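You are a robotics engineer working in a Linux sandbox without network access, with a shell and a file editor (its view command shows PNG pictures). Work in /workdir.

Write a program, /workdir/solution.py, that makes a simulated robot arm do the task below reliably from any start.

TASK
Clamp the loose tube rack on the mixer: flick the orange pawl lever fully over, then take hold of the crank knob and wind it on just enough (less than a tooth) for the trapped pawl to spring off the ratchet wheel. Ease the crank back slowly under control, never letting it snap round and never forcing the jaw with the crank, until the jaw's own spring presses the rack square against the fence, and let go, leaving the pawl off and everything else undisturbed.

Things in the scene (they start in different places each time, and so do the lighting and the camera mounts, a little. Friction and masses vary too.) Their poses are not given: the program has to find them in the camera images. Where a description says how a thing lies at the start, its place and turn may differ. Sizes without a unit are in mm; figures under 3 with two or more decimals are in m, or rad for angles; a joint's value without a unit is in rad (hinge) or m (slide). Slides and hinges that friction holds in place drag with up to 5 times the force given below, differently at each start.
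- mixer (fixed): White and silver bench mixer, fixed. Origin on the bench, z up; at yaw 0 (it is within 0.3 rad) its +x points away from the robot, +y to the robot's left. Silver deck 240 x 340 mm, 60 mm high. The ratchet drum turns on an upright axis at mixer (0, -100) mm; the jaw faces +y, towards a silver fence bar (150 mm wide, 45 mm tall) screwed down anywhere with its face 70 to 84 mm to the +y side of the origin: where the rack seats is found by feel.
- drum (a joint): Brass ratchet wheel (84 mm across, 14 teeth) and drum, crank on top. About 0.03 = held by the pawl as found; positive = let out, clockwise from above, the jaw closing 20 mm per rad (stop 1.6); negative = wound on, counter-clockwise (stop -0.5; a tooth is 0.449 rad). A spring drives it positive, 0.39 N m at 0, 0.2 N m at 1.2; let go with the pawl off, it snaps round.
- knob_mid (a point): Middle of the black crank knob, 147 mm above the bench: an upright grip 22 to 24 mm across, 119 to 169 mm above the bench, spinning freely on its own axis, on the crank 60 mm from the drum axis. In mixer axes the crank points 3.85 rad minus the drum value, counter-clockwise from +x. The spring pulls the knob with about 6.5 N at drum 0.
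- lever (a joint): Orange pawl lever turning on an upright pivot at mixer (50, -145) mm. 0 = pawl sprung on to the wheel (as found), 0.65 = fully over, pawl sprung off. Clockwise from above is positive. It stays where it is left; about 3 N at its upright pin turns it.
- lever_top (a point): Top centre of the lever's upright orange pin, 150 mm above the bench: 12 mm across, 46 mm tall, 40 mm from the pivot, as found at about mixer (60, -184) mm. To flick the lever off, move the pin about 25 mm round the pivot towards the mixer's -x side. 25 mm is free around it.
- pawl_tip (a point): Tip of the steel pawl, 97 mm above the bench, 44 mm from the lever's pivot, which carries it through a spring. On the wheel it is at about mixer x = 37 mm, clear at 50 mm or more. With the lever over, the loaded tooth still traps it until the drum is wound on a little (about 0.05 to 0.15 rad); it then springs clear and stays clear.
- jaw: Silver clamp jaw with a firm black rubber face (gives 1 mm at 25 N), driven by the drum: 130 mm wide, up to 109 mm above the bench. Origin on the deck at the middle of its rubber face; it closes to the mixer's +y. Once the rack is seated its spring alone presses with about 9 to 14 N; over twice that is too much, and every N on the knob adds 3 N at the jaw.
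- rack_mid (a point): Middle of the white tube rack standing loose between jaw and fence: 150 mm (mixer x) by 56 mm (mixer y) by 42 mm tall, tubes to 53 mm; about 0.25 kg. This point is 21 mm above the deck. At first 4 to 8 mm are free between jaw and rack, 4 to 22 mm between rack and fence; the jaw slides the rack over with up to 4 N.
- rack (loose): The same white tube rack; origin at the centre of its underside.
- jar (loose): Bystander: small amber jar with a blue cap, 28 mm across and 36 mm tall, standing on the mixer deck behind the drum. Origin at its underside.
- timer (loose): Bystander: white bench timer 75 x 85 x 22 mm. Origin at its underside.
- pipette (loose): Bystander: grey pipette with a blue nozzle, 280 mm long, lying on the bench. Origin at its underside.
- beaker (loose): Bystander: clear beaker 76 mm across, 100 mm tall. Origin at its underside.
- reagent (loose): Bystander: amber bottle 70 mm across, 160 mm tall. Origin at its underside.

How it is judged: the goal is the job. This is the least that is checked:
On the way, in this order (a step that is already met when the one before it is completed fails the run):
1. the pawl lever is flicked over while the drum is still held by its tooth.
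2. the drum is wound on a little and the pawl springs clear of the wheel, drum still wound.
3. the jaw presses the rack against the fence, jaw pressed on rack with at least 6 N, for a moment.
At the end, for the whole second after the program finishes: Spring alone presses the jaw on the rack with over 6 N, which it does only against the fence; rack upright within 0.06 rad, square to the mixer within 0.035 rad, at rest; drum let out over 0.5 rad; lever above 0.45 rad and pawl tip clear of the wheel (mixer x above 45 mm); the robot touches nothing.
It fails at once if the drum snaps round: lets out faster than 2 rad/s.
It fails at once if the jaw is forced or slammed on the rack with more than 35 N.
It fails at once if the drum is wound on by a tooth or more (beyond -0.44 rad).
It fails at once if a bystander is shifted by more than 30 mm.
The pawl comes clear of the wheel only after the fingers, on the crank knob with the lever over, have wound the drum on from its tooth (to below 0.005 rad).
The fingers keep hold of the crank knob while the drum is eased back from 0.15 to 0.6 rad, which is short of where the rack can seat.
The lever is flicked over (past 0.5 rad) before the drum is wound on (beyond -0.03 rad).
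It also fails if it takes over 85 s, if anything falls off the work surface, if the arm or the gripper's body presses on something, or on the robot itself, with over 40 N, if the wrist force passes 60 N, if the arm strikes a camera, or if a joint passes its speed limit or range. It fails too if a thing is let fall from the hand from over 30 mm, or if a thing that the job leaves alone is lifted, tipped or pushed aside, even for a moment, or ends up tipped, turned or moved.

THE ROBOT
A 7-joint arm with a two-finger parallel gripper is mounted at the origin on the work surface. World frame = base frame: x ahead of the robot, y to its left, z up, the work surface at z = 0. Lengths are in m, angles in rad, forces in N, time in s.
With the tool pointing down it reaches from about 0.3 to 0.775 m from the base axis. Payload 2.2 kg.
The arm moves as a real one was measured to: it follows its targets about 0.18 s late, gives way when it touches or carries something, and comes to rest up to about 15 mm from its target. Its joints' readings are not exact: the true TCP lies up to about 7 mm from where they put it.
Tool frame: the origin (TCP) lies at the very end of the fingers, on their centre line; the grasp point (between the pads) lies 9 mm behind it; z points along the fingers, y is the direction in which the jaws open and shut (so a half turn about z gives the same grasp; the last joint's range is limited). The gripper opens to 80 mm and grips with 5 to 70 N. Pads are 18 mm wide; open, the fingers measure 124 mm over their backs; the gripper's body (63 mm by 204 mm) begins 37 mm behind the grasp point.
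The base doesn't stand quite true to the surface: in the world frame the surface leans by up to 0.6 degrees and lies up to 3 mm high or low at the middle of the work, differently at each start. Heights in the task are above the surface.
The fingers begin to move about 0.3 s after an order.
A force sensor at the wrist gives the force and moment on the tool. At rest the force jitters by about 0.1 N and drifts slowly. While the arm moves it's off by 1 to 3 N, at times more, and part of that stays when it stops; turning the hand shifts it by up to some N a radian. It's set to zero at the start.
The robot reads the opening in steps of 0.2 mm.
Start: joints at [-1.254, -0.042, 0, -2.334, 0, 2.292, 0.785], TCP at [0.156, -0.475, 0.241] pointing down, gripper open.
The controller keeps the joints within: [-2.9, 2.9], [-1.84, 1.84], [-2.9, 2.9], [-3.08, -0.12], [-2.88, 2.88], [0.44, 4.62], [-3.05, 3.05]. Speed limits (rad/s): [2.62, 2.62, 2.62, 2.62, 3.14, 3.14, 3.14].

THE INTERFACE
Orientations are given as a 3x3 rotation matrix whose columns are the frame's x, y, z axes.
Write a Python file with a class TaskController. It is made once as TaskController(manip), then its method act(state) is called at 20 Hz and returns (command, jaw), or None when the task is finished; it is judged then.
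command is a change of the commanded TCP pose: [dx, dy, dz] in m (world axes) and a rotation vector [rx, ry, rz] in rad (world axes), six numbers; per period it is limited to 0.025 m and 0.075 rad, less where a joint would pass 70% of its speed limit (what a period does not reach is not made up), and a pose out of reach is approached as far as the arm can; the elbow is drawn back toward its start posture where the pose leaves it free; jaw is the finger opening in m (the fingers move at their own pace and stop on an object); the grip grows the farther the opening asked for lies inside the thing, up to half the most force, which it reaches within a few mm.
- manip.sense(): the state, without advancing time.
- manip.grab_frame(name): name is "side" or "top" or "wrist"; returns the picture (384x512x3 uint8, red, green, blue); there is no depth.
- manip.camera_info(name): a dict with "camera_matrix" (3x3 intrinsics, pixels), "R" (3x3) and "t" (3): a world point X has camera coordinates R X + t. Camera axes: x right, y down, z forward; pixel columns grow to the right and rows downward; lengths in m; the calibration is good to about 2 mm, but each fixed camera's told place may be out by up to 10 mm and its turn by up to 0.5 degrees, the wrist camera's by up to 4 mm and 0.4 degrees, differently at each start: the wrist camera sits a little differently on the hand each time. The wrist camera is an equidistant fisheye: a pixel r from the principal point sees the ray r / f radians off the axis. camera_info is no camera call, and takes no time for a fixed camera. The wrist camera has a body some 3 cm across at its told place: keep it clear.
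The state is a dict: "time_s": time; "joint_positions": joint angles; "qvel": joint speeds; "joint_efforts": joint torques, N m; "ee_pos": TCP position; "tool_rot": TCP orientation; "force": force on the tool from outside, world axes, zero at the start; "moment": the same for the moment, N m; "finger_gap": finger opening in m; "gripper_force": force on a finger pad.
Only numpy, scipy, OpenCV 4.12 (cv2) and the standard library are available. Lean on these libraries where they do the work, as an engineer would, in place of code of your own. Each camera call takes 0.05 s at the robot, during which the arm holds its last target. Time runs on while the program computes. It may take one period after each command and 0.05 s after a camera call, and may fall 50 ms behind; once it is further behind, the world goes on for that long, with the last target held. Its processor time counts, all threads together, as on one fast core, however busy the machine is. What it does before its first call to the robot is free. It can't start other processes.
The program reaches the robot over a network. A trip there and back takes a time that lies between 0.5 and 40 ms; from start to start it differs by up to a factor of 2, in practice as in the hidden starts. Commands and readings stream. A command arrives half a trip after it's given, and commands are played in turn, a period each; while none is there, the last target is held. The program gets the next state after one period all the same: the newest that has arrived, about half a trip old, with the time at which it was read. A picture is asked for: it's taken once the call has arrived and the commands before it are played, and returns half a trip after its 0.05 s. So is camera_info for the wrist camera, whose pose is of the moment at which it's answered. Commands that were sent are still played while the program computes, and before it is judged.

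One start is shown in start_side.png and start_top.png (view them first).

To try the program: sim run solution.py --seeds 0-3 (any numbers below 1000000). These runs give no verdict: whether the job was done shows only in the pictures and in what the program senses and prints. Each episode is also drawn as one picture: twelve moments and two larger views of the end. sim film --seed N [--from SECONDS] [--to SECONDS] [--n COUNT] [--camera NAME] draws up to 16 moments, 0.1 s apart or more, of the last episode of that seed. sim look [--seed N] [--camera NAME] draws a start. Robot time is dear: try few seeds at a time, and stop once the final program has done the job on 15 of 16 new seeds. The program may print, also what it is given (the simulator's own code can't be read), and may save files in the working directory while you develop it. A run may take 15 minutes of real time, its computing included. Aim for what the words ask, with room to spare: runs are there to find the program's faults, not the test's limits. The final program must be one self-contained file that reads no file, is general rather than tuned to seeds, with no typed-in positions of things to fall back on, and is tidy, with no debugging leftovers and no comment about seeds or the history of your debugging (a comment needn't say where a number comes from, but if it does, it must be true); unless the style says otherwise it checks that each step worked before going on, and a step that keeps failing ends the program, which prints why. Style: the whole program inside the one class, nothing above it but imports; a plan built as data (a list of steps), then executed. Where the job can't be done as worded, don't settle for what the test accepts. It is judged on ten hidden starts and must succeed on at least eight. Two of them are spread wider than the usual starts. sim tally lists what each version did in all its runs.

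View /workdir/start_side.png

View /workdir/start_top.png

```bash
cd /workdir; ls -la; sim --help; sim run --help; sim look --help; sim film --help; nproc; python3 -V
```

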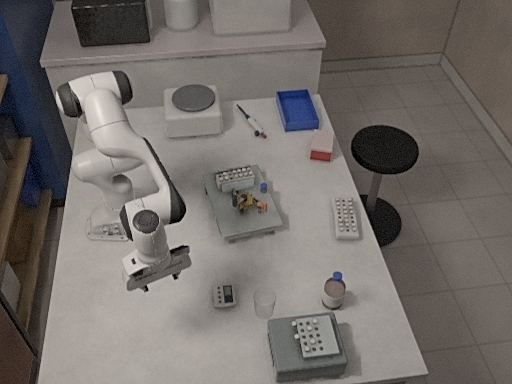

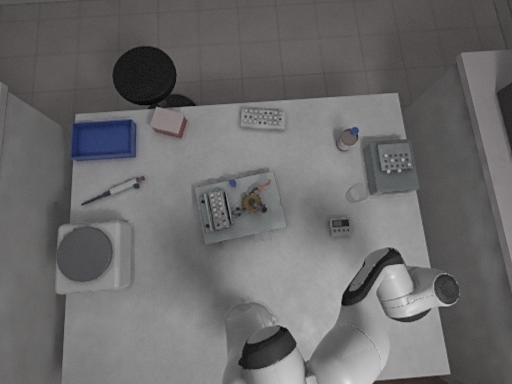

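```text
total 524
drwxr-xr-x  3 agent agent   4096 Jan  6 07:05 .
drwxr-xr-x 23 root  root    4096 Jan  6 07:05 ..
drwxr-xr-x  2 agent agent   4096 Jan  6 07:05 pics
-rw-r--r--  1 agent agent 284789 Jan  1  1970 start_side.png
-rw-r--r--  1 agent agent 235104 Jan  1  1970 start_top.png
usage: sim [-h] {run,look,film,tally} ...

positional arguments:
  {run,look,film,tally}

options:
  -h, --help            show this help message and exit
usage: sim run [-h] [--seeds SEEDS] [--film] program

positional arguments:
  program

options:
  -h, --help     show this help message and exit
  --seeds SEEDS
  --film
usage: sim look [-h] [--seed SEED] [--camera CAMERA]

options:
  -h, --help       show this help message and exit
  --seed SEED
  --camera CAMERA
usage: sim film [-h] [--seed SEED] [--from START] [--to STOP] [--n N]
                [--camera CAMERA]

options:
  -h, --help       show this help message and exit
  --seed SEED
  --from START
  --to STOP
  --n N
  --camera CAMERA
4
Python 3.13.15
```

```bash
cd /workdir; sim look --seed 1; sim look --seed 1 --camera wrist; sim look --seed 2 --camera top; sim tally; ls pics; python3 -c "import cv2, scipy, numpy; print(cv2.__version__, scipy.__version__, numpy.__version__)"; python3 -c "import matplotlib; print(matplotlib.__version__)"; pip list 2>/dev/null
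```

```text
picture: /workdir/pics/look_1.png
picture: /workdir/pics/look_2.png
picture: /workdir/pics/look_3.png
no runs yet
look_1.png
look_2.png
look_3.png
4.12.0 1.16.1 2.3.5
Traceback (most recent call last):
  File "<string>", line 1, in <module>
    import matplotlib; print(matplotlib.__version__)
    ^^^^^^^^^^^^^^^^^
ModuleNotFoundError: No module named 'matplotlib'
```

View /workdir/pics/look_1.png

View /workdir/pics/look_2.png

View /workdir/pics/look_3.png

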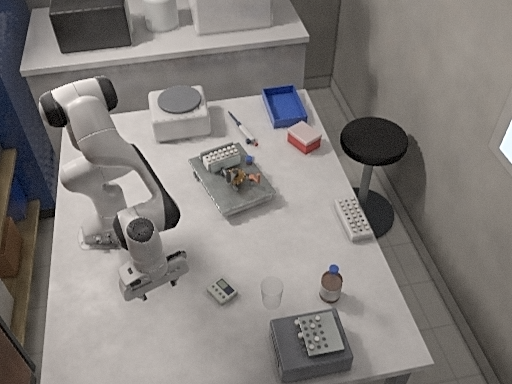

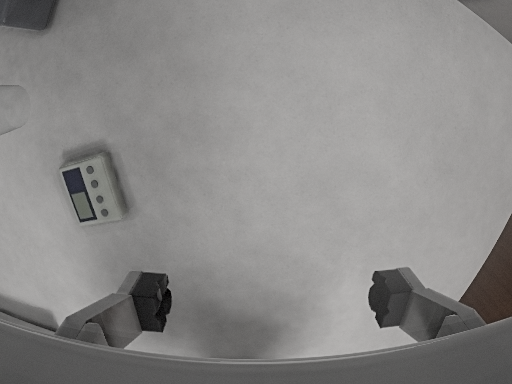

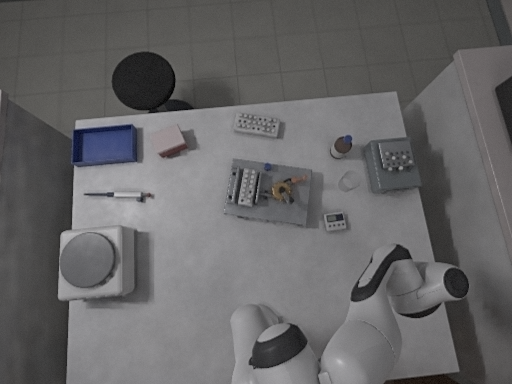

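```bash
mkdir -p /workdir/dev/data; cd /workdir; cat > dev/probe0.py <<'E'
import numpy as np, cv2, pickle, time
class TaskController:
    def __init__(s, m):
        s.m=m
    def act(s, st):
        np.set_printoptions(precision=4, suppress=True)
        print(st)
        d={'st':st}
        for n in ('side','top','wrist'):
            d[n]=(s.m.grab_frame(n), s.m.camera_info(n)); print(n,d[n][1], 'C', -np.array(d[n][1]['R']).T@np.array(d[n][1]['t']))
        R=np.array(d['wrist'][1]['R']);t=np.array(d['wrist'][1]['t']);T=np.array(st['tool_rot'])
        print('cam in tool',T.T@(-R.T@t-st['ee_pos']), T.T@R.T)
        pickle.dump(d,open('/workdir/dev/data/p0_%d.pkl'%int(time.time()*1000),'wb'))
        return None
E
sim run dev/probe0.py --seeds 0-3; ls dev/data pics
```

```text
seed 0: ran (1.47 s)
  peaks (forces smoothed over 0.04 s; joint_speed as a share of its limit): {'wrist_N': 0.06, 'joint_speed': 0.0}
  printed:
    {'time_s': 0.0, 'joint_positions': array([-1.2541, -0.0408,  0.0002, -2.3356, -0.    ,  2.2923,  0.7855]), 'qvel': array([-0.0027, -0.0016, -0.0025, -0.0012,  0.0012,  0.0048,  0.0005]), 'joint_efforts': array([ -0.052 , -26.8976,  -0.0725,  21.061 ,   0.4692,   2.3698,
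             0.0431]), 'ee_pos': array([ 0.1556, -0.4745,  0.2401]), 'tool_rot': array([[ 0.3115, -0.9502, -0.0008],
           [-0.9502, -0.3115,  0.0023],
           [-0.0025,  0.    , -1.    ]]), 'force': array([0., 0., 0.]), 'moment': array([-0.0018, -0.0012, -0.0028]), 'gripper_force': 0.0, 'finger_gap': 0.080445}
    side {'camera_matrix': array([[515.0131,   0.    , 250.6884],
           [  0.    , 515.0131, 193.9885],
           [  0.    ,   0.    ,   1.    ]]), 'R': array([[ 0.9857, -0.1686,  0.0012],
           [-0.1193, -0.7025, -0.7016],
           [ 0.1191,  0.6914, -0.7126]]), 't': array([-0.5112,  0.1144,  1.9843])} C [ 0.2812 -1.3777  1.4948]
    top {'camera_matrix': array([[294.1843,   0.    , 255.6996],
           [  0.    , 294.1843, 189.838 ],
           [  0.    ,   0.    ,   1.    ]]), 'R': array([[-0.0277, -0.9996, -0.0081],
           [-0.9763,  0.0288, -0.2144],
           [ 0.2145,  0.002 , -0.9767]]), 't': array([-0.0264,  0.5331,  1.1428])} C [ 0.2746 -0.044   1.2303]
    wrist {'camera_matrix': array([[297.3186,   0.    , 254.3435],
           [  0.    , 297.3186, 189.6263],
           [  0.    ,   0.    ,   1.    ]]), 'R': array([[-0.95  , -0.3124, -0.0008],
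           [-0.2953,  0.8971,  0.3287],
           [-0.102 ,  0.3125, -0.9444]]), 't': array([0.011 , 0.4282, 0.4999])} C [ 0.1878 -0.5369  0.3314]
    cam in tool [ 0.0692 -0.0112 -0.0914] [[ 0.0009 -0.9452 -0.3263]
     [ 1.      0.0011 -0.0004]
     [ 0.0008 -0.3263  0.9452]]
seed 1: ran (1.46 s)
  peaks (forces smoothed over 0.04 s; joint_speed as a share of its limit): {'wrist_N': 0.05, 'joint_speed': 0.0}
  printed:
    {'time_s': 0.0, 'joint_positions': array([-1.2541, -0.0408,  0.0001, -2.3357,  0.    ,  2.2924,  0.7854]), 'qvel': array([-0.0023,  0.0003,  0.0032,  0.0011,  0.0012,  0.0019,  0.0015]), 'joint_efforts': array([  0.2114, -26.9604,   0.2005,  21.0373,   0.4736,   2.3674,
             0.0429]), 'ee_pos': array([ 0.1556, -0.4745,  0.2401]), 'tool_rot': array([[ 0.3115, -0.9502, -0.0008],
           [-0.9502, -0.3115,  0.0023],
           [-0.0024, -0.    , -1.    ]]), 'force': array([0., 0., 0.]), 'moment': array([ 0.0027, -0.0062,  0.0018]), 'gripper_force': 0.0, 'finger_gap': 0.080445}
    side {'camera_matrix': array([[515.0131,   0.    , 250.6884],
           [  0.    , 515.0131, 193.9885],
           [  0.    ,   0.    ,   1.    ]]), 'R': array([[ 0.98  , -0.197 , -0.0292],
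           [-0.1626, -0.7067, -0.6886],
           [ 0.115 ,  0.6795, -0.7246]]), 't': array([-0.5098,  0.1349,  1.986 ])} C [ 0.2932 -1.3546  1.517 ]
    top {'camera_matrix': array([[294.1843,   0.    , 255.6996],
           [  0.    , 294.1843, 189.838 ],
           [  0.    ,   0.    ,   1.    ]]), 'R': array([[-0.0393, -0.9992, -0.0115],
           [-0.9759,  0.0408, -0.2143],
           [ 0.2146,  0.0028, -0.9767]]), 't': array([0.0002, 0.5243, 1.1622])} C [ 0.2623 -0.0244  1.2475]
    wrist {'camera_matrix': array([[297.3186,   0.    , 254.3435],
           [  0.    , 297.3186, 189.6263],
           [  0.    ,   0.    ,   1.    ]]), 'R': array([[-0.95  , -0.3124, -0.0008],
           [-0.2953,  0.8971,  0.3287],
           [-0.102 ,  0.3125, -0.9444]]), 't': array([0.011 , 0.4282, 0.4999])} C [ 0.1878 -0.5369  0.3314]
    cam in tool [ 0.0692 -0.0112 -0.0915] [[ 0.0009 -0.9452 -0.3264]
     [ 1.      0.0011 -0.0004]
     [ 0.0008 -0.3264  0.9452]]
seed 2: ran (1.47 s)
  peaks (forces smoothed over 0.04 s; joint_speed as a share of its limit): {'wrist_N': 0.06, 'joint_speed': 0.0}
  printed:
    {'time_s': 0.0, 'joint_positions': array([-1.254 , -0.0408,  0.0001, -2.3356, -0.    ,  2.2924,  0.7854]), 'qvel': array([ 0.0016,  0.0011,  0.0016, -0.0021,  0.0013,  0.0006,  0.0002]), 'joint_efforts': array([ -0.114 , -26.8808,  -0.1461,  21.0684,   0.4731,   2.3718,
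             0.032 ]), 'ee_pos': array([ 0.1556, -0.4745,  0.2401]), 'tool_rot': array([[ 0.3116, -0.9502, -0.0008],
           [-0.9502, -0.3116,  0.0023],
           [-0.0024,  0.    , -1.    ]]), 'force': array([0., 0., 0.]), 'moment': array([ 0.0007,  0.0036, -0.0019]), 'gripper_force': 0.0, 'finger_gap': 0.080445}
    side {'camera_matrix': array([[515.0131,   0.    , 250.6884],
           [  0.    , 515.0131, 193.9885],
           [  0.    ,   0.    ,   1.    ]]), 'R': array([[ 0.9834, -0.1809,  0.0127],
           [-0.1224, -0.7141, -0.6892],
           [ 0.1337,  0.6762, -0.7245]]), 't': array([-0.5361,  0.115 ,  1.9887])} C [ 0.2753 -1.3597  1.5268]
    top {'camera_matrix': array([[294.1843,   0.    , 255.6996],
           [  0.    , 294.1843, 189.838 ],
           [  0.    ,   0.    ,   1.    ]]), 'R': array([[-0.1011, -0.9949, -0.0056],
           [-0.9699,  0.0998, -0.2221],
           [ 0.2215, -0.017 , -0.975 ]]), 't': array([0.0152, 0.5372, 1.1641])} C [ 0.2647 -0.0188  1.2544]
    wrist {'camera_matrix': array([[297.3186,   0.    , 254.3435],
           [  0.    , 297.3186, 189.6263],
           [  0.    ,   0.    ,   1.    ]]), 'R': array([[-0.95  , -0.3124, -0.0008],
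           [-0.2953,  0.8971,  0.3287],
           [-0.102 ,  0.3124, -0.9444]]), 't': array([0.011 , 0.4282, 0.4999])} C [ 0.1878 -0.5369  0.3314]
    cam in tool [ 0.0691 -0.0112 -0.0915] [[ 0.0008 -0.9452 -0.3264]
     [ 1.      0.001  -0.0005]
     [ 0.0008 -0.3264  0.9452]]
seed 3: ran (1.46 s)
  peaks (forces smoothed over 0.04 s; joint_speed as a share of its limit): {'wrist_N': 0.07, 'joint_speed': 0.0}
  printed:
    {'time_s': 0.0, 'joint_positions': array([-1.2541, -0.0408,  0.0001, -2.3356,  0.0001,  2.2924,  0.7854]), 'qvel': array([ 0.0002,  0.0019, -0.0004, -0.0007,  0.0004, -0.0017, -0.0002]), 'joint_efforts': array([ -0.2724, -27.0188,  -0.3147,  20.9895,   0.4724,   2.3669,
             0.0454]), 'ee_pos': array([ 0.1556, -0.4745,  0.2401]), 'tool_rot': array([[ 0.3115, -0.9503, -0.0007],
           [-0.9502, -0.3115,  0.0023],
           [-0.0024, -0.    , -1.    ]]), 'force': array([0., 0., 0.]), 'moment': array([-0.0018, -0.0025, -0.0039]), 'gripper_force': 0.0, 'finger_gap': 0.080445}
    side {'camera_matrix': array([[515.0131,   0.    , 250.6884],
           [  0.    , 515.0131, 193.9885],
           [  0.    ,   0.    ,   1.    ]]), 'R': array([[ 0.9834, -0.1804,  0.0189],
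           [-0.1175, -0.7128, -0.6915],
           [ 0.1382,  0.6778, -0.7221]]), 't': array([-0.5125,  0.1022,  1.9569])} C [ 0.2455 -1.346   1.4935]
    top {'camera_matrix': array([[294.1843,   0.    , 255.6996],
           [  0.    , 294.1843, 189.838 ],
           [  0.    ,   0.    ,   1.    ]]), 'R': array([[ 0.0232, -0.9997, -0.0063],
           [-0.9799, -0.0215, -0.1983],
           [ 0.1981,  0.0108, -0.9801]]), 't': array([-0.0285,  0.509 ,  1.1732])} C [ 0.267  -0.0302  1.2507]
    wrist {'camera_matrix': array([[297.3186,   0.    , 254.3435],
           [  0.    , 297.3186, 189.6263],
           [  0.    ,   0.    ,   1.    ]]), 'R': array([[-0.95  , -0.3124, -0.0008],
           [-0.2953,  0.8971,  0.3287],
           [-0.102 ,  0.3125, -0.9444]]), 't': array([0.011 , 0.4282, 0.4999])} C [ 0.1878 -0.5369  0.3314]
    cam in tool [ 0.0691 -0.0112 -0.0914] [[ 0.0009 -0.9452 -0.3264]
     [ 1.      0.0011 -0.0004]
     [ 0.0007 -0.3264  0.9452]]
4 run
dev/data:
p0_1799219188300.pkl
p0_1799219188460.pkl
p0_1799219189256.pkl
p0_1799219189345.pkl

pics:
look_1.png
look_2.png
look_3.png
```

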